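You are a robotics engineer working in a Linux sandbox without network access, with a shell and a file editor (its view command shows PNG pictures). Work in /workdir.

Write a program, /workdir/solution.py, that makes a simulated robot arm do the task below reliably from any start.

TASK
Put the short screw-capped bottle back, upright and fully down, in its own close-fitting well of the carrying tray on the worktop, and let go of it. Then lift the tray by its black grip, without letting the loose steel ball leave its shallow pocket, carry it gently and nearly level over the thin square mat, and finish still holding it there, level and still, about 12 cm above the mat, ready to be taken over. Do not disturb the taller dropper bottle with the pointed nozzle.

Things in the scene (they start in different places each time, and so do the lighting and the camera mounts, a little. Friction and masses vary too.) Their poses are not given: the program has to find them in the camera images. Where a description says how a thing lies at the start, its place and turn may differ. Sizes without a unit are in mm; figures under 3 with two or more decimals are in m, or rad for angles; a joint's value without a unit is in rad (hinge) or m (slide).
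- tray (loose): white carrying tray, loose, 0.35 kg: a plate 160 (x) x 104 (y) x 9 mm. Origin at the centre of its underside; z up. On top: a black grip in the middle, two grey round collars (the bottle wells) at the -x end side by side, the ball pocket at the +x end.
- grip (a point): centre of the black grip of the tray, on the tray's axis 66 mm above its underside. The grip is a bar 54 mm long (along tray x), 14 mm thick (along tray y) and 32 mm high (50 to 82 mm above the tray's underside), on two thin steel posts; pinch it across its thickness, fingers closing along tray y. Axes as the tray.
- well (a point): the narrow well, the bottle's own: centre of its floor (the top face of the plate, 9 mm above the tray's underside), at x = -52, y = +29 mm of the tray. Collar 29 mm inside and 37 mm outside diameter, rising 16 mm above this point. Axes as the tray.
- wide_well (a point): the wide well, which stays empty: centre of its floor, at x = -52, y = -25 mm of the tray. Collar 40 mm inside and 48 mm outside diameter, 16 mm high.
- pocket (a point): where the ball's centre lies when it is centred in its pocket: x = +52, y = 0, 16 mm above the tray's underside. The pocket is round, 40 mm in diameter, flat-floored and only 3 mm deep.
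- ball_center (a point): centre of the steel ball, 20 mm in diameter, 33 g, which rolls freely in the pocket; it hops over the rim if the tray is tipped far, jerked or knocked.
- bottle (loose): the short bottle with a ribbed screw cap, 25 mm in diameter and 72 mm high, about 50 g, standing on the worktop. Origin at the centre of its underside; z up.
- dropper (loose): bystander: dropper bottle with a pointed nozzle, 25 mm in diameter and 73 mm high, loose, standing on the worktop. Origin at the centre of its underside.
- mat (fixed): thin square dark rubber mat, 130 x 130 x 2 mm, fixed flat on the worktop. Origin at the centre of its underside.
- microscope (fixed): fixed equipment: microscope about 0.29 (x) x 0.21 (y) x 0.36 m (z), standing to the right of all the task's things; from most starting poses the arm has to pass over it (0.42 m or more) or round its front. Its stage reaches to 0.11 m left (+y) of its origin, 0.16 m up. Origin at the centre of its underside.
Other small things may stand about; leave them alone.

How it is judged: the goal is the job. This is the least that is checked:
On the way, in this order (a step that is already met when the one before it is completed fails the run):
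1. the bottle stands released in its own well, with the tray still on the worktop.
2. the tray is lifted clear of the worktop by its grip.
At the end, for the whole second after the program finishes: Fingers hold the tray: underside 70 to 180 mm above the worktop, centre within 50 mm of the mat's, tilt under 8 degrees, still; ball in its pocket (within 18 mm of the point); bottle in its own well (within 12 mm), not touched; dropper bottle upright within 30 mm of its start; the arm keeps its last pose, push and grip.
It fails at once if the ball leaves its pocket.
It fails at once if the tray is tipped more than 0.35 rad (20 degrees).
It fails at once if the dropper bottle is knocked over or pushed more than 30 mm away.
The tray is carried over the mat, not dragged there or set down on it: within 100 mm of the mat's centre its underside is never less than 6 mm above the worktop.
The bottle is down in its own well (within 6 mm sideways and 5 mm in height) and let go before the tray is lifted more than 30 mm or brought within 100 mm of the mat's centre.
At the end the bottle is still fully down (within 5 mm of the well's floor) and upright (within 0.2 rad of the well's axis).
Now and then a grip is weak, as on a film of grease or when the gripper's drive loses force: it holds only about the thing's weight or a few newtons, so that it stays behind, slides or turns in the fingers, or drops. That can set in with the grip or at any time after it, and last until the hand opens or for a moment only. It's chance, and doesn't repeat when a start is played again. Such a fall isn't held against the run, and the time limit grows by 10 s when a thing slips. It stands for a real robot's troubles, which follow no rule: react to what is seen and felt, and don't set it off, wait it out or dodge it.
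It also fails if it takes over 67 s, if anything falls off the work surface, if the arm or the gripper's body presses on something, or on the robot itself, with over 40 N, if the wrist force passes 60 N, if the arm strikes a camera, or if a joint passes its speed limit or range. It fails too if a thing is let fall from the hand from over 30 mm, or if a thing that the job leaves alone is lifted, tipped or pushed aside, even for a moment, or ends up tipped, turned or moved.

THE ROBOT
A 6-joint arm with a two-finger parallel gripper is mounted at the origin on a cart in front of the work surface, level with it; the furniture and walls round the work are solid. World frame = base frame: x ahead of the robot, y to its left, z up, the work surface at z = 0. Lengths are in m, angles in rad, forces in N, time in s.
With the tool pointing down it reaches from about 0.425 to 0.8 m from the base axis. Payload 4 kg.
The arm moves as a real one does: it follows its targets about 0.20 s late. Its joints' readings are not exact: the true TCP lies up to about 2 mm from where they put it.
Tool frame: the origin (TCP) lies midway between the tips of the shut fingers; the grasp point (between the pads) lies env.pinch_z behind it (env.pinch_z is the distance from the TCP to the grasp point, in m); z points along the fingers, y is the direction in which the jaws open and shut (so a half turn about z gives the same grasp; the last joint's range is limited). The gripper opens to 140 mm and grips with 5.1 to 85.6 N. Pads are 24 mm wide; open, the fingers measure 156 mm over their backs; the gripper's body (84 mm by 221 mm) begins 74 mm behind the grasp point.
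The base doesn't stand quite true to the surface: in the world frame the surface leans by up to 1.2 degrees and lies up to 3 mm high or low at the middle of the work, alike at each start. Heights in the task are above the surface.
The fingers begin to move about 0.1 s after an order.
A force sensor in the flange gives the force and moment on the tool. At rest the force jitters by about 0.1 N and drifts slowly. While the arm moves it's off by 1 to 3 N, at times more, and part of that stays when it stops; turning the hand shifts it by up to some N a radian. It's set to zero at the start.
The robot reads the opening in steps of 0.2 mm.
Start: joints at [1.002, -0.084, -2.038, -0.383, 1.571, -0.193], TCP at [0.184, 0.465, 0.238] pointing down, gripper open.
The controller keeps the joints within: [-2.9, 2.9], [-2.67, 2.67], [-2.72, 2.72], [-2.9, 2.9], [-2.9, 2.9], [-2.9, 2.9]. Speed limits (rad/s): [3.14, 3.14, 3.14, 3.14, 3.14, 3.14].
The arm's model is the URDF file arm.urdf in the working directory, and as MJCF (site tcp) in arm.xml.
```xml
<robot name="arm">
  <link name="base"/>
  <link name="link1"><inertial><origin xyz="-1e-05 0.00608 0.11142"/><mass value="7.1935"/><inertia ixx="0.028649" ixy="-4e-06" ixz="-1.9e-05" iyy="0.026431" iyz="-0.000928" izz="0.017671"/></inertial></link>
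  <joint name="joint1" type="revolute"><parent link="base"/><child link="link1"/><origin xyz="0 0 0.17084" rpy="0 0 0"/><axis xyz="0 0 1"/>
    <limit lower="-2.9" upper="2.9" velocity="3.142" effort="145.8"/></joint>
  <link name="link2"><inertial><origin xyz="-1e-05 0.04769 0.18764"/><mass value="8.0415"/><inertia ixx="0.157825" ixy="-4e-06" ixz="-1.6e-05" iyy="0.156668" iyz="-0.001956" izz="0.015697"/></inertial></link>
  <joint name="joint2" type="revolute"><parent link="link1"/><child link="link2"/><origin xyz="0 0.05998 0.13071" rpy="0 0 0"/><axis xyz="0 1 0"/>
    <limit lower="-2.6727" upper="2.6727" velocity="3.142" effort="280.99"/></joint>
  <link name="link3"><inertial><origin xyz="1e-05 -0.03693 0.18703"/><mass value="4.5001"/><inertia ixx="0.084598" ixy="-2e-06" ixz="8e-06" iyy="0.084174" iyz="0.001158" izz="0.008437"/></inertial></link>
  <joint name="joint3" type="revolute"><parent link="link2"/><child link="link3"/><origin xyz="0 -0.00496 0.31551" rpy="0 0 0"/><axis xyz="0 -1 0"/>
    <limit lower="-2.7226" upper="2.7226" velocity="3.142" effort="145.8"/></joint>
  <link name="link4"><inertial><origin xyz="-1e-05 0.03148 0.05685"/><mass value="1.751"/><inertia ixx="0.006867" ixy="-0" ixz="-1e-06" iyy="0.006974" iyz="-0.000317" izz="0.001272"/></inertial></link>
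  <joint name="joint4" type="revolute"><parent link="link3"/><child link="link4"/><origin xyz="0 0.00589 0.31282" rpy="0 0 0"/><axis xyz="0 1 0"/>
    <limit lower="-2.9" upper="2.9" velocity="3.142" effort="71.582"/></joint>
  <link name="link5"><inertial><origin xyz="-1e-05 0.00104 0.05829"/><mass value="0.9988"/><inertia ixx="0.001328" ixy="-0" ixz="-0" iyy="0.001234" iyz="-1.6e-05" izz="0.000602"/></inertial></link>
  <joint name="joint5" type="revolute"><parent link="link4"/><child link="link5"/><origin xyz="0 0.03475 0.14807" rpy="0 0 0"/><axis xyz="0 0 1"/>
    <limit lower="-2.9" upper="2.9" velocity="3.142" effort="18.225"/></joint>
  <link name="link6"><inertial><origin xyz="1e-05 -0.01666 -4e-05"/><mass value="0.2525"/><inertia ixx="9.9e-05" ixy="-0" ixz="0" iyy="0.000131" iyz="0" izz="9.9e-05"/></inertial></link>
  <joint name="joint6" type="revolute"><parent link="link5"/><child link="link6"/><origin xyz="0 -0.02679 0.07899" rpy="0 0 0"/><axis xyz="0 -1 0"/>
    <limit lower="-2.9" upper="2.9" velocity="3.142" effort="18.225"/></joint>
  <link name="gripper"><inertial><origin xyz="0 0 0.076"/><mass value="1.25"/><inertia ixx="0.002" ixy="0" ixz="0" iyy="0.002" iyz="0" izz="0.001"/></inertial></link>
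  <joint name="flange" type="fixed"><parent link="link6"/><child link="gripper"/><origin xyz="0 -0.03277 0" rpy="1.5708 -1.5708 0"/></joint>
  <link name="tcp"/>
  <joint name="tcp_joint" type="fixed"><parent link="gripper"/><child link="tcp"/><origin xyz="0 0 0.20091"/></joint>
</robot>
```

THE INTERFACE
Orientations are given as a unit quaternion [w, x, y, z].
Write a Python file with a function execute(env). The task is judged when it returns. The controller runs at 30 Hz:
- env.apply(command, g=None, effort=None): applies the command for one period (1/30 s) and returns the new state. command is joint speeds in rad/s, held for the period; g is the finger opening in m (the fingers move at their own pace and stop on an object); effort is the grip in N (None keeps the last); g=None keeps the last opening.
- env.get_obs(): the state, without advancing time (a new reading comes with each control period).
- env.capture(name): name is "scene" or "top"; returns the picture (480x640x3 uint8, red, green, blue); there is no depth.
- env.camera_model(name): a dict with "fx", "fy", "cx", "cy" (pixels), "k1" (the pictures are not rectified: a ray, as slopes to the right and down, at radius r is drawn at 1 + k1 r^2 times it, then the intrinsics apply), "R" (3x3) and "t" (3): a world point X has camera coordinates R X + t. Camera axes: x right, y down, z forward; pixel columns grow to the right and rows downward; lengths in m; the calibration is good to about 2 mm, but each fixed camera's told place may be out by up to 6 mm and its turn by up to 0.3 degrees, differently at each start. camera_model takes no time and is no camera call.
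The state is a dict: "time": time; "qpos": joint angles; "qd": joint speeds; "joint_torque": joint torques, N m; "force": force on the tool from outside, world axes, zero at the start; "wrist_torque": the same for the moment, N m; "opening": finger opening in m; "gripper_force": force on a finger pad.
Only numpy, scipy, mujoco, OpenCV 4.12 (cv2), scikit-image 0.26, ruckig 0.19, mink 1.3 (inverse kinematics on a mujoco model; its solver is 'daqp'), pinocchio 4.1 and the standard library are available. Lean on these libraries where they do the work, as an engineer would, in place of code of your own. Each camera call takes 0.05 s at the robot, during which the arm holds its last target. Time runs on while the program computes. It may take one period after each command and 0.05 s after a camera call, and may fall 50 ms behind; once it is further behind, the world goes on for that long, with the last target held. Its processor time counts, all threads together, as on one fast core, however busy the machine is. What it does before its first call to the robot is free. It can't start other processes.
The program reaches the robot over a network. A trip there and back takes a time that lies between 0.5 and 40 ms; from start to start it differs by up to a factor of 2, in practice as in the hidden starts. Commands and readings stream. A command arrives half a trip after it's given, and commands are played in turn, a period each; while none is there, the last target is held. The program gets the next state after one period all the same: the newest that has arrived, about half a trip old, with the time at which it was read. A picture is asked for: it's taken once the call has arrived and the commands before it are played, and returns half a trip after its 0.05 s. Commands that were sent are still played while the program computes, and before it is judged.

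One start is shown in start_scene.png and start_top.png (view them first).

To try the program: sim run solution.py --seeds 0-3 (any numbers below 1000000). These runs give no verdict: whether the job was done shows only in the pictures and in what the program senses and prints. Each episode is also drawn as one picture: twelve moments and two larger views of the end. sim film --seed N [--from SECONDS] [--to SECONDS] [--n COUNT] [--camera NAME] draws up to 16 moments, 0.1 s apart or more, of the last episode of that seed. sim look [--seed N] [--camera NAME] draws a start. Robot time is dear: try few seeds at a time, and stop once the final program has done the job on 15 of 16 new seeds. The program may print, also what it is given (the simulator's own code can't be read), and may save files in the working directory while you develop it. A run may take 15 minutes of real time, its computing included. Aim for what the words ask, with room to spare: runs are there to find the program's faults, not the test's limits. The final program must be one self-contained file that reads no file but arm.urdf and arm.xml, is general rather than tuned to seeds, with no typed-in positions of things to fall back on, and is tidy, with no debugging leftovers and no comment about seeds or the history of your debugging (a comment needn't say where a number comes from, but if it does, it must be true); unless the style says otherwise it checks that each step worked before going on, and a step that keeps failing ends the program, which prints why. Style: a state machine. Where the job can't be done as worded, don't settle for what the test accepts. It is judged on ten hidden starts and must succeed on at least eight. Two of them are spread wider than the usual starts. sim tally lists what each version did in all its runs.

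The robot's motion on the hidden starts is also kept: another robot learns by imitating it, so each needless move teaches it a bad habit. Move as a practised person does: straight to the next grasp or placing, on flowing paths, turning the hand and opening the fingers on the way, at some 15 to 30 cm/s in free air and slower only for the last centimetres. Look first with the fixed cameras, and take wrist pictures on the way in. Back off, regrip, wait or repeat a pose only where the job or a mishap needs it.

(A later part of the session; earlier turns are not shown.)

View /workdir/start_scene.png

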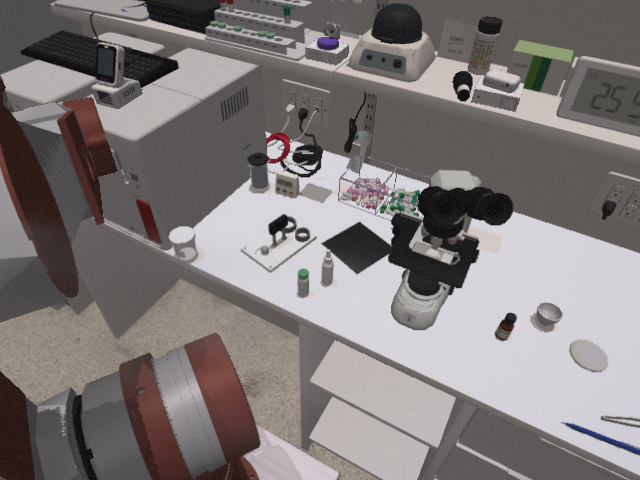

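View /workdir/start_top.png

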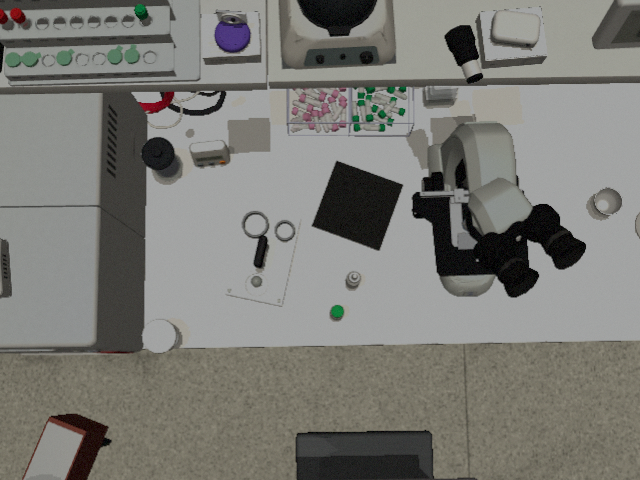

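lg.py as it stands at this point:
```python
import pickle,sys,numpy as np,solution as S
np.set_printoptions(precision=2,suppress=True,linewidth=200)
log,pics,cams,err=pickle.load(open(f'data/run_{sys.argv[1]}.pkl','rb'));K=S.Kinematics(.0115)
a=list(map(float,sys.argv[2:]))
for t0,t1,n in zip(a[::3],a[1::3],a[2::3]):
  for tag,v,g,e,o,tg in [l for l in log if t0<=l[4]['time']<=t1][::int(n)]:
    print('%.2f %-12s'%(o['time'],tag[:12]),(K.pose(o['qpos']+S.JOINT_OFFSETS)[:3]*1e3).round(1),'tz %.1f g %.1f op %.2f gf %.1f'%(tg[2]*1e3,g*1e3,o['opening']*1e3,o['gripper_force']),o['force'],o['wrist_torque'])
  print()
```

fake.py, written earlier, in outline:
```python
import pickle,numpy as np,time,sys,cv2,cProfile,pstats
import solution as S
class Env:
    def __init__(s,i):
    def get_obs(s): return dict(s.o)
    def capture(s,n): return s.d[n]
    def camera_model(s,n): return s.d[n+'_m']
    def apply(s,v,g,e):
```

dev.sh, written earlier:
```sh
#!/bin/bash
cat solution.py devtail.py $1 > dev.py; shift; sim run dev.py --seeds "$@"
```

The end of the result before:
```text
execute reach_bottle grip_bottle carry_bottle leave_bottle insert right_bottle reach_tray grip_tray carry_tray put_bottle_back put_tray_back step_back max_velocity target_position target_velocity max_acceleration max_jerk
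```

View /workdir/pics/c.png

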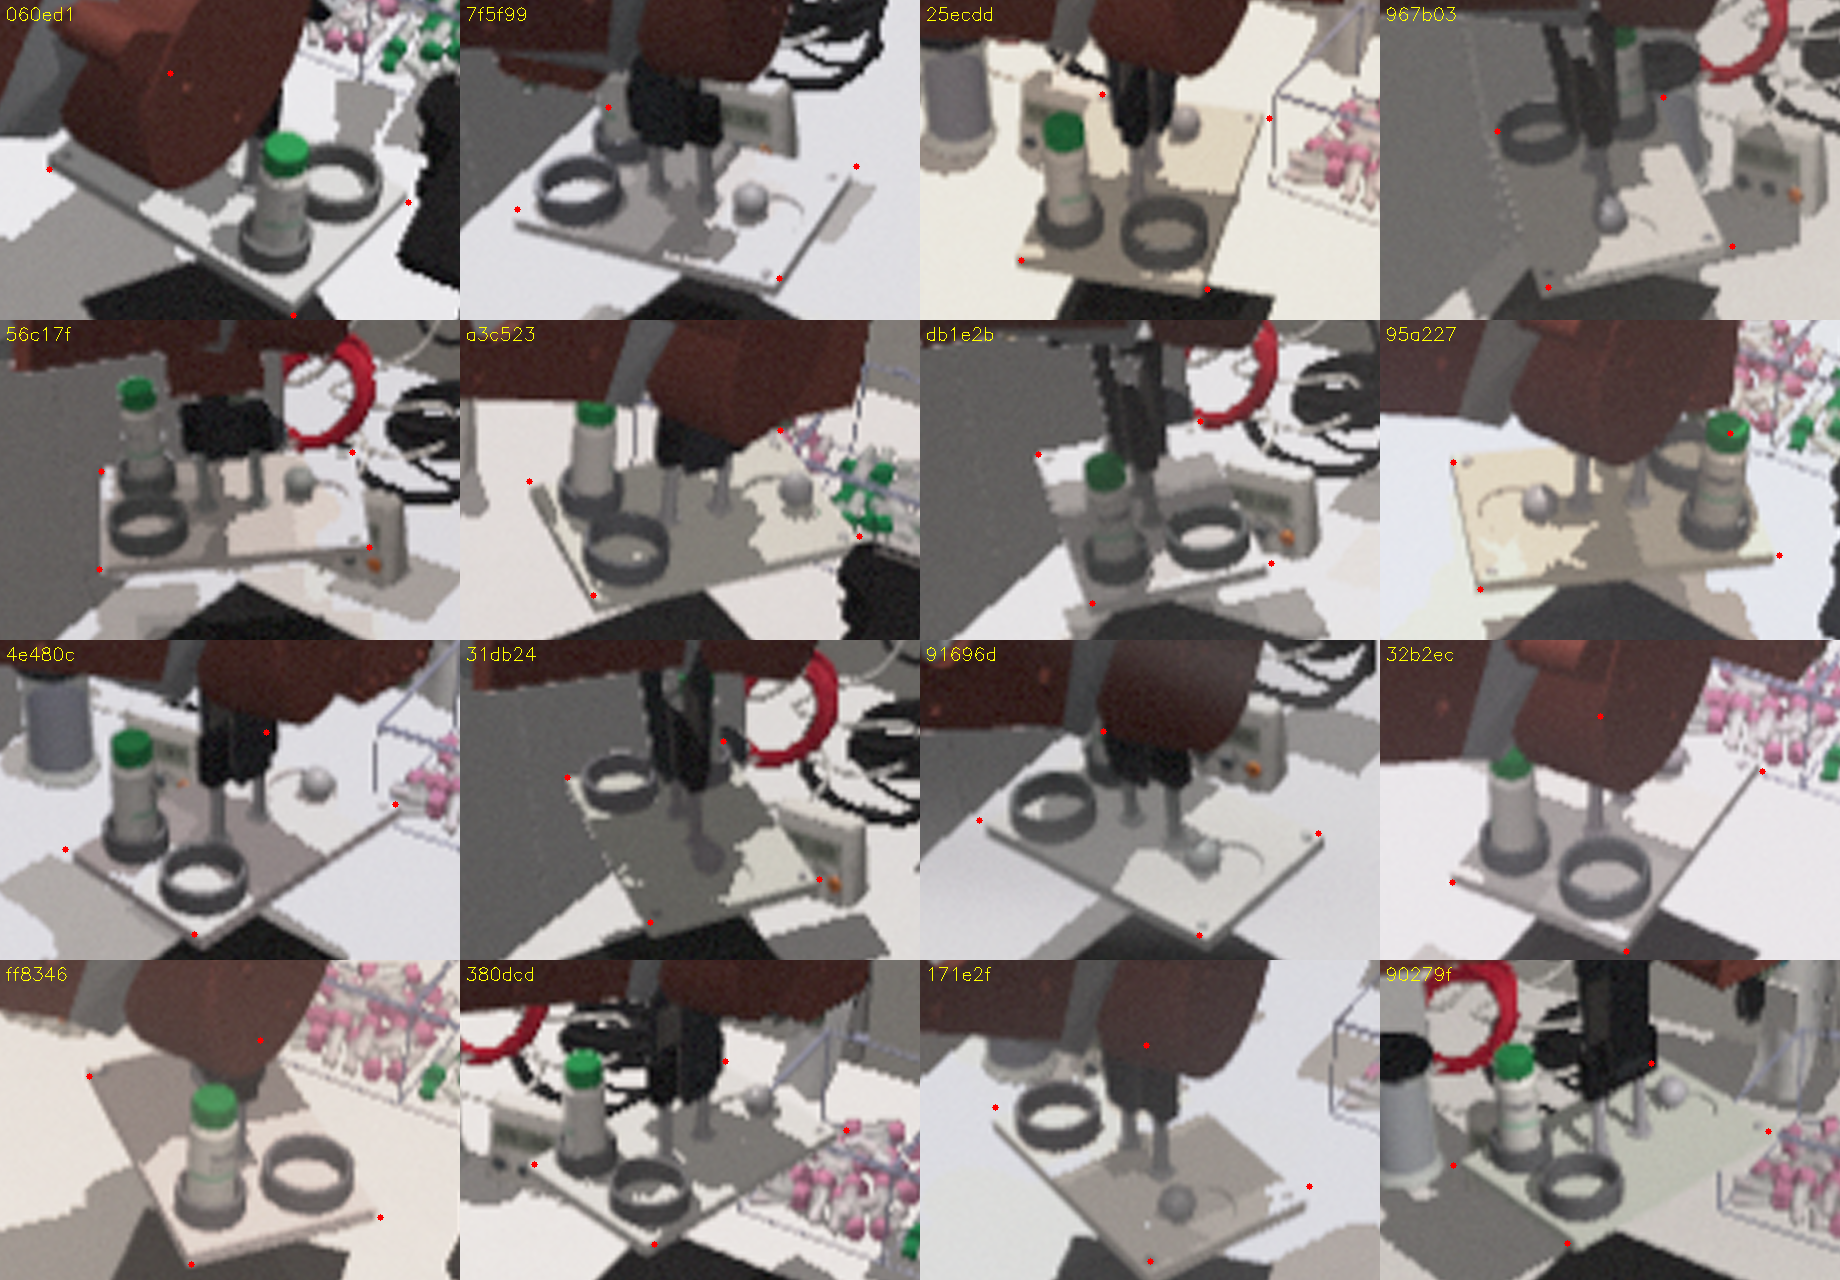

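```bash
cd /workdir && export OMP_NUM_THREADS=1; python fake.py 2>&1 | grep -c FAIL; python lg.py 7f5f99 21.8 22.6 2 | cut -c1-70; sim run solution.py --seeds 100-103
```

```text
0

seed 100: ran (15.04 s, 0.16 s of it while the program computed)
  peaks (forces smoothed over 0.04 s; joint_speed as a share of its limit): {'wrist_N': 12.51, 'joint_speed': 0.57}
  printed:
    The tray is held over the mat, with the bottle in its well.
seed 101: ran (13.22 s, 0.17 s of it while the program computed)
  peaks (forces smoothed over 0.04 s; joint_speed as a share of its limit): {'wrist_N': 5.54, 'joint_speed': 0.41}
  printed:
    The tray is held over the mat, with the bottle in its well.
seed 102: ran (11.01 s, 0.16 s of it while the program computed)
  peaks (forces smoothed over 0.04 s; joint_speed as a share of its limit): {'wrist_N': 6.29, 'joint_speed': 0.32}
  printed:
    Stopped: there is no clear way to the mat.
seed 103: ran (14.2 s, 0.18 s of it while the program computed)
  peaks (forces smoothed over 0.04 s; joint_speed as a share of its limit): {'wrist_N': 4.79, 'joint_speed': 0.41}
  printed:
    The tray is held over the mat, with the bottle in its well.
seed 100 drawn, picture: /workdir/pics/film_79_100.png
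seed 101 drawn, picture: /workdir/pics/film_79_101.png
seed 102 drawn, picture: /workdir/pics/film_79_102.png
seed 103 drawn, picture: /workdir/pics/film_79_103.png
4 run
```

View /workdir/pics/film_79_102.png

View /workdir/pics/film_79_100.png

```bash
cd /workdir && cat grab.py; cat mc.py
```

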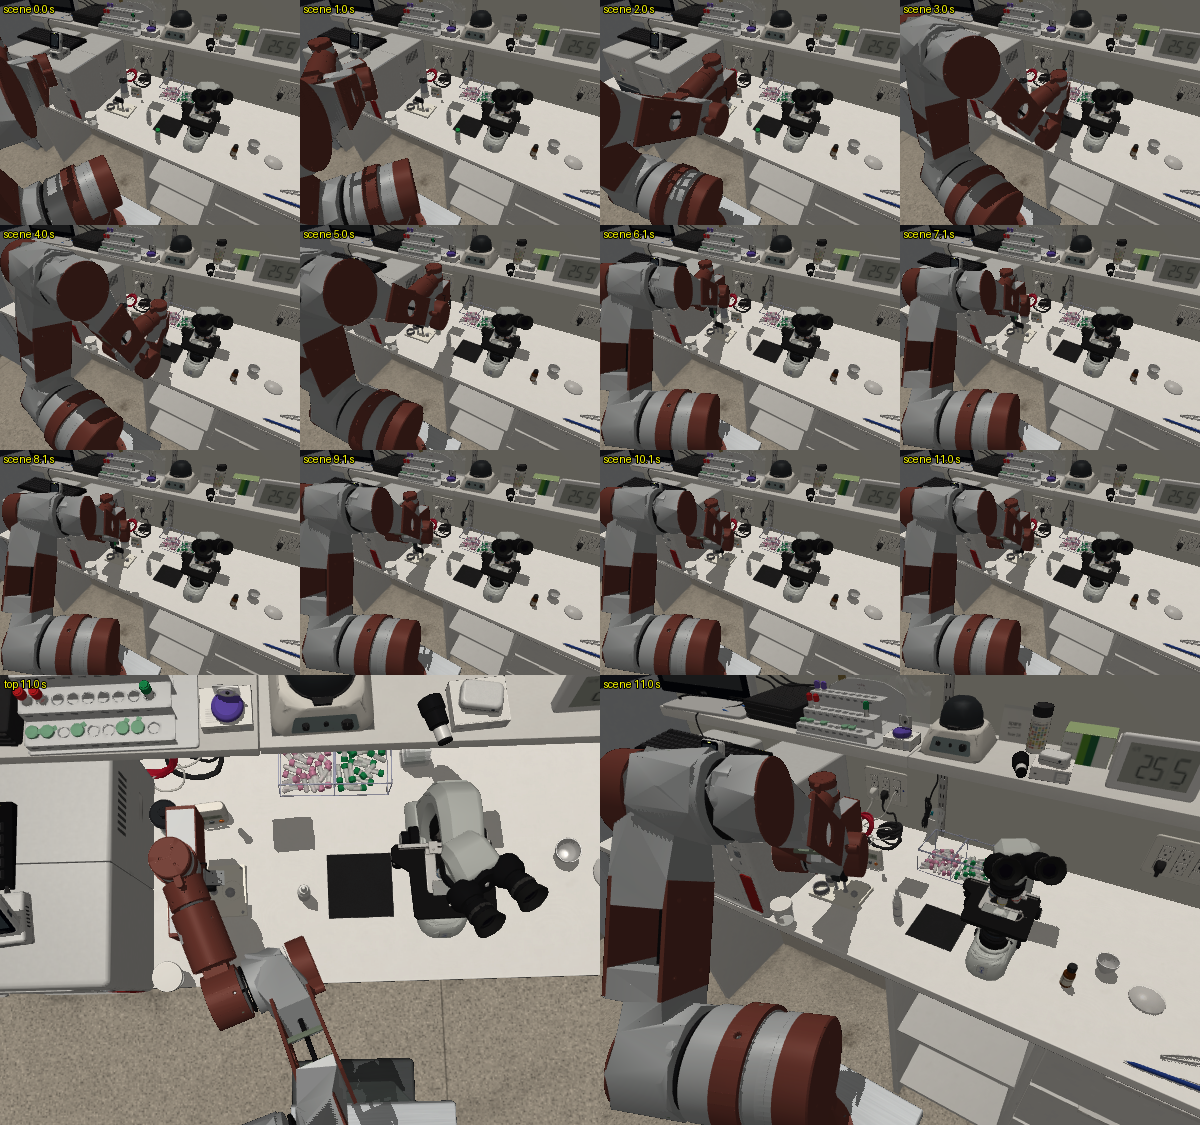

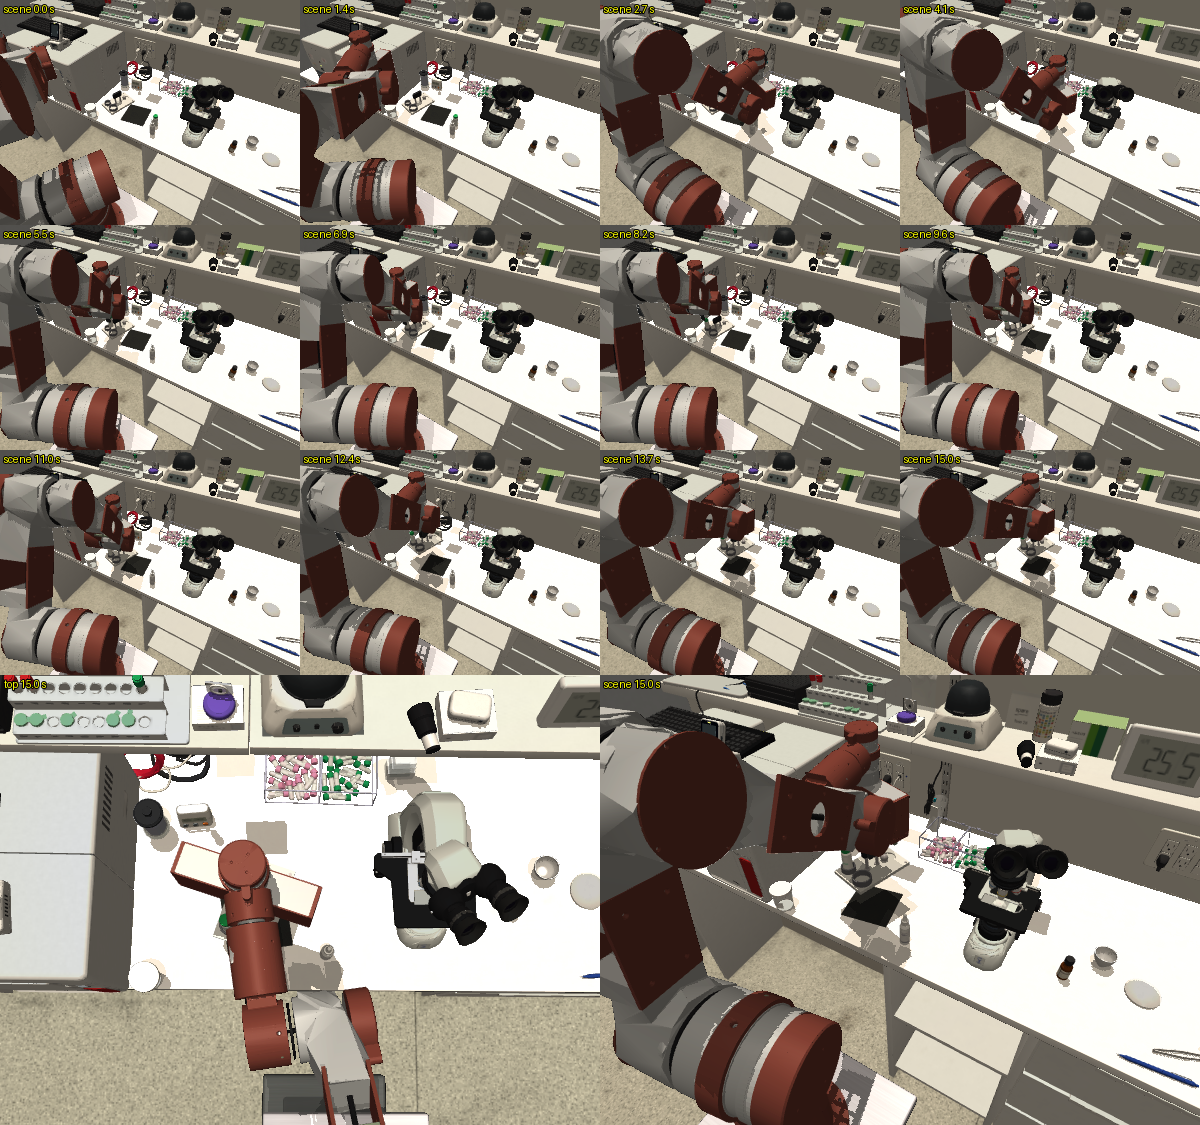

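```text
import numpy as np, pickle, hashlib
def execute(env):
    d={'obs':env.get_obs()}
    for n in ('top','scene'):
        d[n]=env.capture(n); d[n+'_m']=env.camera_model(n)
    a=env.get_obs();b=env.apply(np.zeros(6))
    d['top2']=env.capture('top')
    for i in range(5): c=env.apply(np.zeros(6))
    h=hashlib.md5(d['top'].tobytes()).hexdigest()[:6]
    pickle.dump(d,open('data/raw_%s.pkl'%h,'wb'))
    print('H',h,[(round(o['time'],3),round(o['qpos'][3],4)) for o in (d['obs'],a,b,c)])
from dbg import *
import io,contextlib,multiprocessing as mp
def sample(rng,w):
    U=lambda a,b:rng.uniform(a-w*(b-a),b+w*(b-a))
    g=np.mgrid[-1:1:15j,-1:1:11j];g=(g[0]+0*g[1],g[1])
    while 1:
        t=U(.485,.66)+1j*U(.015,.335);a=np.exp(1j*rng.uniform(0,6.283));m=U(.49,.665)+1j*U(.01,.34);ma=np.exp(1j*rng.uniform(0,6.283))
        b=U(.41,.56)+1j*U(-.05,.24);d=U(.41,.54)+1j*U(-.05,.28)
        T=(t+a*(.08*g[0]+.052j*g[1])).ravel();M=(m+ma*.065*(g[0]+1j*g[1])).ravel()
        if abs(T[:,None]-M).min()<.01 or abs(b-d)<.055 or min(abs(T-b).min(),abs(T-d).min())<.03 or min(abs(M-b).min(),abs(M-d).min())<.014: continue
        P=np.r_[T,M,b,d]
        if P.real.min()<.4 or P.real.max()>.755 or P.imag.max()>.405 or P.imag.min()<-.062 or ((P.real>.70)&(P.imag>.25)).any() or abs(P-(.405+.385j)).min()<.04 or abs(P-(.607-.06j)).min()<.02 or min(abs(b-(.607-.06j)),abs(d-(.607-.06j)))<.05: continue
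        return t,a,m,b,d
def one(k):
    t,a,m,b,d=sample(np.random.default_rng(k),W)
    def mod(J):
        c=J.eye.camera;J.note_tray(t,a);J.mat_pixel=c.project(S.above(m,0));J.cap_pixel=c.project(S.above(b,.071))
        J.bystander_pixels=[p for p in J.bystander_pixels if c.locate(p,.07).real>.69 or c.locate(p,.07).imag>.34]+[c.project(S.above(d,.07))]
    f=io.StringIO()
    with contextlib.redirect_stdout(f): J,ok=run(4,mod)
    if ok: return k,1,min(r.clearance for r in J.routes),sum(J.cpu),J.env.o['time'],J.env.vmax,abs(S.flat(J.arm.target)-m)
    print(k,f.getvalue().strip(),'tray',np.round(t,3),np.angle(a).round(2),'mat',np.round(m,3),'b',np.round(b,3),'d',np.round(d,3));return k,0,0,0,0,0,0
W=float(sys.argv[1])
R=np.array(mp.Pool(4).map(one,range(int(sys.argv[2]))));ok=R[R[:,1]>0]
print('ok',len(ok),len(R));print(np.percentile(ok[:,2:],[0,2,10,50,90,98,100],axis=0))
```

```bash
cd /workdir && export OMP_NUM_THREADS=1; cat > su_e.py <<'E'
def setup(job,spy):
    ptp=job.plan_tray_path
    def p():
        print('tray',job.tray(),'mat',job.mat(),'stage',job.eye.camera.locate(job.microscope_pixel,.135),'by',[np.round(job.eye.camera.locate(p,.07),3) for p in job.bystander_pixels],'start',job.arm.target)
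        return ptp()
    job.plan_tray_path=p
E
./dev.sh su_e.py 100,102 | tee out.txt
```

```text
seed 100: ran (15.17 s, 0.18 s of it while the program computed)
  peaks (forces smoothed over 0.04 s; joint_speed as a share of its limit): {'wrist_N': 12.51, 'joint_speed': 0.57}
  printed:
    tray (np.complex128(0.5460773908403425+0.2963578705073806j), np.complex128(0.9513721161362119-0.30804398490882157j)) mat (0.5284472986395109+0.17830029106275805j) stage (0.610372455693253-0.04331540854310524j) by [np.complex128(0.755+0.056j), np.complex128(0.757+0.156j), np.complex128(0.757+0.096j), np.complex128(0.761-0.002j), np.complex128(0.456+0.037j), np.complex128(0.777+0.044j), np.complex128(0.755+0.03j), np.complex128(0.379+0.417j), np.complex128(0.753-0.042j), np.complex128(0.765+0.12j), np.complex128(0.37+0.361j), np.complex128(0.695+0.267j), np.complex128(0.735+0.281j)] start [0.54 0.3  0.06 2.83 0.  ]
    DONE
    look@0.0 reach_bottle@0.1 grip_bottle@3.1 carry_bottle@3.5 insert@6.0 reach_tray@7.6 grip_tray@9.7 carry_tray@11.1
    log 3c07ff cam [ 2.3  -0.78  0.31  0.88  5.4   0.01] 4
seed 102: ran (11.14 s, 0.18 s of it while the program computed)
  peaks (forces smoothed over 0.04 s; joint_speed as a share of its limit): {'wrist_N': 6.3, 'joint_speed': 0.32}
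  printed:
    tray (np.complex128(0.5726081355173462+0.3178279291388733j), np.complex128(0.025280623984188125-0.9996803939514719j)) mat (0.5797446203730493+0.008740728276983967j) stage (0.612404557855971-0.019789888757454174j) by [np.complex128(0.754+0.052j), np.complex128(0.758+0.096j), np.complex128(0.757+0.154j), np.complex128(0.762-0.004j), np.complex128(0.77+0.072j), np.complex128(0.559+0.12j), np.complex128(0.762+0.028j), np.complex128(0.693+0.3j), np.complex128(0.382+0.418j), np.complex128(0.767+0.12j), np.complex128(0.699+0.417j), np.complex128(0.737+0.276j), np.complex128(0.775+0.389j), np.complex128(0.693+0.254j)] start [0.57 0.32 0.06 1.6  0.  ]
    Stopped there is no clear way to the mat
    look@0.0 reach_bottle@0.1 grip_bottle@3.2 carry_bottle@3.6 insert@6.3 reach_tray@7.8 grip_tray@9.3 carry_tray@9.7
    log c0e005 cam [-0.67  2.89 -1.41 -2.56 -2.42 -3.45] 4
seed 100 drawn, picture: /workdir/pics/film_81_100.png
seed 102 drawn, picture: /workdir/pics/film_81_102.png
2 run
```

```bash
cd /workdir && export OMP_NUM_THREADS=1; python lg.py 3c07ff 9.4 11.9 2 | cut -c1-130; python - <<'E'
import pickle,cv2,numpy as np
ims=[]
for h in ('c0e005','3c07ff'):
    log,pics,cams,err=pickle.load(open(f'data/run_{h}.pkl','rb'))
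    ims.append(np.hstack([cv2.resize(pics[0][2][110:350,130:570,::-1],None,fx=2.2,fy=2.2,interpolation=cv2.INTER_CUBIC),cv2.resize(pics[1][2][150:390,190:550,::-1],None,fx=2.2,fy=2.2,interpolation=cv2.INTER_CUBIC)]))
cv2.imwrite('pics/c.png',np.vstack(ims))
E
python - <<'E'
from fake import *
r=[]
for i in range(32):
    env=Env(i);J=S.Job(env);J.look();st=J.eye.camera.locate(J.microscope_pixel,.135);r.append((st.real,st.imag,J.mat().real,J.mat().imag,J.tray()[0].real,J.tray()[0].imag,J.mat().imag-st.imag,J.tray()[0].imag-st.imag))
np.set_printoptions(precision=3,suppress=True);r=np.array(r);print(np.sort(r,0)[[0,1,2,3,8,16,24,29,30,31]])
E
```

View /workdir/pics/c.png

```text
9.40 reach_tray   [541.8 297.5 102.1] tz 84.0 g 84.0 op 83.99 gf 0.0 [3.12 4.45 1.33] [ 0.04 -0.03  0.02]
9.47 reach_tray   [543.  297.6  95.1] tz 74.0 g 84.0 op 83.99 gf 0.0 [3.32 4.31 2.35] [ 0.05 -0.03  0.03]
9.53 reach_tray   [543.3 297.4  85.9] tz 66.1 g 84.0 op 83.99 gf 0.0 [ 2.61  4.22 -0.3 ] [ 0.04 -0.01  0.01]
9.60 reach_tray   [543.4 297.3  77.1] tz 61.9 g 84.0 op 83.99 gf 0.0 [ 3.43  4.81 -0.37] [ 0.04 -0.02  0.02]
9.67 reach_tray   [543.2 297.1  69.8] tz 60.8 g 84.0 op 83.99 gf 0.0 [ 2.8   3.67 -1.03] [0.04 0.   0.01]
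9.73 grip_tray    [543.1 297.   65.1] tz 60.8 g 80.3 op 83.99 gf 0.0 [ 2.71  4.66 -0.42] [0.04 0.   0.02]
9.80 grip_tray    [543.6 297.1  63.2] tz 60.8 g 76.7 op 83.06 gf 0.0 [ 2.48  4.88 -0.01] [ 0.05 -0.01  0.02]
9.87 grip_tray    [544.2 297.2  62.6] tz 60.8 g 73.0 op 80.10 gf 0.0 [2.46 4.43 0.36] [ 0.04 -0.01  0.02]
9.93 grip_tray    [544.4 297.2  62.2] tz 60.8 g 69.3 op 76.59 gf 0.0 [2.11 4.59 0.7 ] [0.04 0.   0.01]
10.00 grip_tray    [544.5 297.2  61.9] tz 60.8 g 65.7 op 72.89 gf 0.0 [2.39 4.32 0.44] [ 0.03 -0.    0.02]
10.07 grip_tray    [544.5 297.2  61.7] tz 60.8 g 62.0 op 69.37 gf 0.0 [2.21 4.4  0.63] [ 0.03 -0.    0.02]
10.13 grip_tray    [544.5 297.2  61.5] tz 60.8 g 58.3 op 65.67 gf 0.0 [2.15 4.15 0.36] [0.03 0.   0.02]
10.20 grip_tray    [544.5 297.1  61.3] tz 60.8 g 54.7 op 61.98 gf 0.0 [1.9  4.62 0.14] [0.03 0.   0.01]
10.27 grip_tray    [544.4 297.4  61.3] tz 60.8 g 51.0 op 58.27 gf 0.4 [2.29 5.13 0.48] [ 0.19 -0.09  0.02]
10.33 grip_tray    [544.4 297.6  61.4] tz 60.8 g 47.3 op 54.57 gf 0.9 [ 2.57  6.19 -0.03] [ 0.42 -0.12  0.03]
10.40 grip_tray    [544.1 298.4  61.3] tz 60.8 g 43.7 op 51.06 gf 1.7 [1.42 8.39 0.94] [0.85 0.06 0.09]
10.47 grip_tray    [543.7 299.4  61.4] tz 60.8 g 40.0 op 47.36 gf 2.8 [ 1.07 10.53  1.31] [1.43 0.26 0.15]
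10.53 grip_tray    [543.8 300.2  61.8] tz 60.8 g 36.3 op 43.66 gf 3.5 [ 1.41 12.26  3.06] [1.81 0.28 0.16]
10.60 grip_tray    [543.8 301.1  62.2] tz 60.8 g 32.7 op 40.15 gf 4.2 [ 0.79 13.67  4.44] [2.18 0.3  0.19]
10.67 grip_tray    [543.5 302.1  62.4] tz 60.8 g 29.0 op 36.45 gf 4.9 [ 0.23 15.17  4.76] [2.52 0.43 0.22]
10.73 grip_tray    [543.9 299.7  62. ] tz 60.8 g 25.3 op 32.74 gf 0.6 [2.27 5.41 1.46] [ 0.14 -0.19  0.03]
10.80 grip_tray    [544.5 295.1  60.1] tz 60.8 g 21.7 op 29.04 gf 0.0 [ 3.    2.6  -1.18] [-0.15 -0.05  0.02]
10.87 grip_tray    [544.5 296.2  60.7] tz 60.8 g 18.0 op 25.34 gf 0.0 [2.77 5.6  0.79] [ 0.1  -0.02  0.02]
10.93 grip_tray    [544.3 296.2  60.5] tz 60.8 g 14.3 op 21.64 gf 0.0 [2.03 4.81 0.71] [0.08 0.02 0.02]
11.00 grip_tray    [544.5 295.4  60.2] tz 60.8 g 10.7 op 17.95 gf 0.0 [2.71 4.19 0.06] [-0.02 -0.02  0.02]
11.07 grip_tray    [544.4 295.6  60.4] tz 60.8 g 0.0 op 14.43 gf 6.9 [1.1  4.76 1.84] [-0.17  0.26 -0.08]
11.13 carry_tray   [544.4 295.5  60.3] tz 60.8 g 0.0 op 13.88 gf 59.6 [-0.5   4.19  3.47] [-0.59  0.65 -0.14]
11.20 carry_tray   [544.4 295.5  60.3] tz 60.8 g 0.0 op 13.88 gf 59.6 [-0.49  4.48  3.29] [-0.49  0.7  -0.15]
11.27 carry_tray   [544.4 295.5  60.4] tz 61.0 g 0.0 op 13.88 gf 59.6 [-0.42  4.07  2.7 ] [-0.53  0.63 -0.15]
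11.33 carry_tray   [544.4 295.5  60.4] tz 61.7 g 0.0 op 13.88 gf 59.6 [-0.14  4.44  2.95] [-0.51  0.58 -0.16]
11.40 carry_tray   [544.3 295.5  60.4] tz 63.4 g 0.0 op 13.69 gf 59.6 [1.12 4.18 1.9 ] [-0.39  0.26 -0.09]
11.47 carry_tray   [543.9 295.2  60.6] tz 66.4 g 0.0 op 13.69 gf 59.5 [ 5.19  4.34 -2.98] [-0.14 -0.55  0.08]
11.53 carry_tray   [542.6 295.4  61.1] tz 70.9 g 0.0 op 13.69 gf 59.5 [ 2.7   5.4  -6.18] [ 0.   -0.02  0.02]
11.60 carry_tray   [541.7 295.8  63.4] tz 77.0 g 0.0 op 13.69 gf 59.5 [ 1.82  4.74 -7.05] [0.06 0.08 0.02]
11.67 carry_tray   [542.4 295.8  68.4] tz 84.6 g 0.0 op 13.69 gf 59.5 [ 1.63  4.94 -7.45] [-0.01 -0.04  0.02]
11.73 carry_tray   [543.1 296.1  75.2] tz 93.5 g 0.0 op 13.69 gf 59.5 [ 3.17  4.64 -6.77] [ 0.01 -0.05  0.01]
11.80 carry_tray   [543.5 296.4  83. ] tz 103.3 g 0.0 op 13.69 gf 59.5 [ 1.69  4.79 -6.15] [ 0.04 -0.04  0.02]
11.87 carry_tray   [543.7 296.4  91.7] tz 113.7 g 0.0 op 13.69 gf 59.5 [ 2.29  4.33 -5.67] [ 0.01 -0.07  0.01]

[[ 0.603 -0.047  0.481  0.011  0.491  0.017  0.051  0.063]
 [ 0.603 -0.046  0.514  0.014  0.495  0.035  0.061  0.079]
 [ 0.605 -0.046  0.517  0.02   0.505  0.037  0.064  0.081]
 [ 0.605 -0.046  0.517  0.032  0.51   0.039  0.076  0.084]
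 [ 0.606 -0.044  0.544  0.059  0.547  0.069  0.103  0.112]
 [ 0.608 -0.043  0.571  0.167  0.586  0.202  0.213  0.25 ]
 [ 0.61  -0.041  0.61   0.29   0.617  0.259  0.33   0.301]
 [ 0.611 -0.04   0.652  0.314  0.65   0.294  0.354  0.337]
 [ 0.612 -0.04   0.652  0.317  0.653  0.307  0.363  0.35 ]
 [ 0.612 -0.04   0.661  0.338  0.657  0.333  0.381  0.373]]
```

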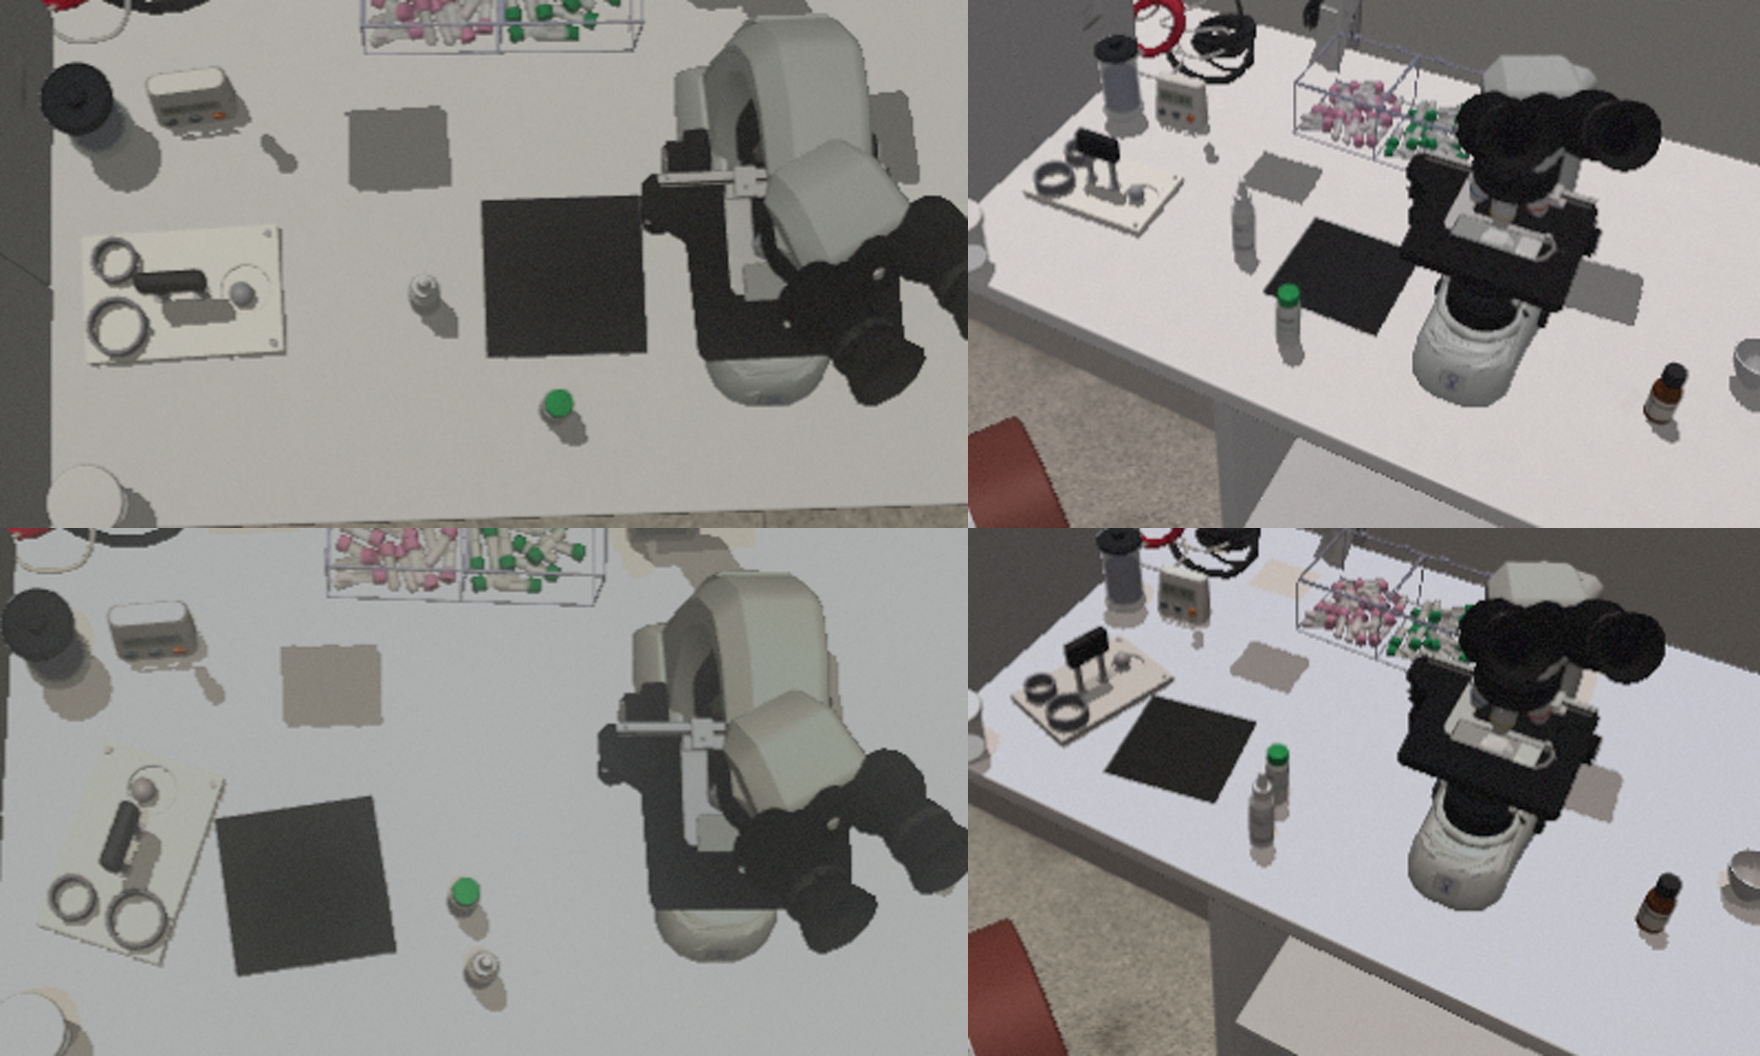

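```bash
cd /workdir && export OMP_NUM_THREADS=1; sed -i 's/return t,a,m,b,d/return t,a,m,b,d,ma/; s/t,a,m,b,d=sample/t,a,m,b,d,ma=sample/' mc.py; sed -n '1,/^def one/p' mc.py | head -n -1 > mcs.py; cat > t19.py <<'E'
from mcs import *
import functools
env=Env(4);J=S.Job(env);J.look();BY=[p for p in J.bystander_pixels if J.eye.camera.locate(p,.07).real>.69 or J.eye.camera.locate(p,.07).imag>.34]
def one(k):
    t,a,m,b,d,ma=sample(np.random.default_rng(k),W);c=J.eye.camera;J.note_tray(t,a);J.bystander_pixels=BY+[c.project(S.above(d,.07))]
    rf=functools.lru_cache()(lambda o:J.room(o));rt=J.room(.036,J.tray_parts(True))
    yaws=np.angle(a)+np.pi*np.arange(-2,3);yaws=yaws[abs(yaws-np.angle(t)+.18)<2.85]
    def need(pitches,xs):
        for s in sorted(np.arange(-12,13)*.004,key=abs):
            for y in yaws:
                for h in(.062,.07,.076):
                    for p in pitches:
                      for x in xs:
                        P=np.r_[S.above(t+a*complex(x,s),h),y,p]
                        if rf(.036+2*abs(s)).standing_room(P)>=.005: return s
        return 1
    g=np.mgrid[-1:1:33j,-1:1:21j];T=(a*(.08*g[0]+.052j*g[1])).ravel()
    def blocked(s):
        if s==0: return 0
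        P=t+1j*a*s+T;L=(P-m)/ma
        return 1*(np.maximum(abs(L.real),abs(L.imag)).min()<.067)+2*(abs(P-d).min()<.016)
    r=[need([0],[-.002])]
    r.append(need([0,.3,-.3,.55,-.55],[-.002]) if r[0] else 0);r.append(need([0,.3,-.3,.55,-.55,.8,-.8],[-.002,-.01,.006]) if r[1] else 0)
    return r+[blocked(s) for s in r]+[t.imag]
W=float(sys.argv[1]);R=np.array(mp.Pool(4).map(one,range(1000)))
for i in range(3): print('aside>0',(R[:,i]!=0).mean(),'>12',(abs(R[:,i])>.0121).mean(),'none',(R[:,i]==1).mean(),'mat',(R[:,3+i]%2==1).mean(),'dropper',(R[:,3+i]>=2).mean(),'at cabinet',((R[:,i]!=0)&(R[:,6]>.2)).mean())
E
time python t19.py 0; python t19.py 0.15; sim film --seed 100 --from 10.3 --to 11.8 --n 16 --camera scene
```

```text
aside>0 0.143 >12 0.096 none 0.003 mat 0.015 dropper 0.002 at cabinet 0.076
aside>0 0.096 >12 0.065 none 0.0 mat 0.005 dropper 0.001 at cabinet 0.049
aside>0 0.079 >12 0.045 none 0.0 mat 0.004 dropper 0.001 at cabinet 0.043
aside>0 0.134 >12 0.091 none 0.009 mat 0.011 dropper 0.001 at cabinet 0.066
aside>0 0.099 >12 0.069 none 0.006 mat 0.008 dropper 0.0 at cabinet 0.045
aside>0 0.08 >12 0.058 none 0.003 mat 0.008 dropper 0.0 at cabinet 0.041
picture: /workdir/pics/part_2_100.png

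real	0m9.011s
user	0m29.190s
sys	0m0.314s
```

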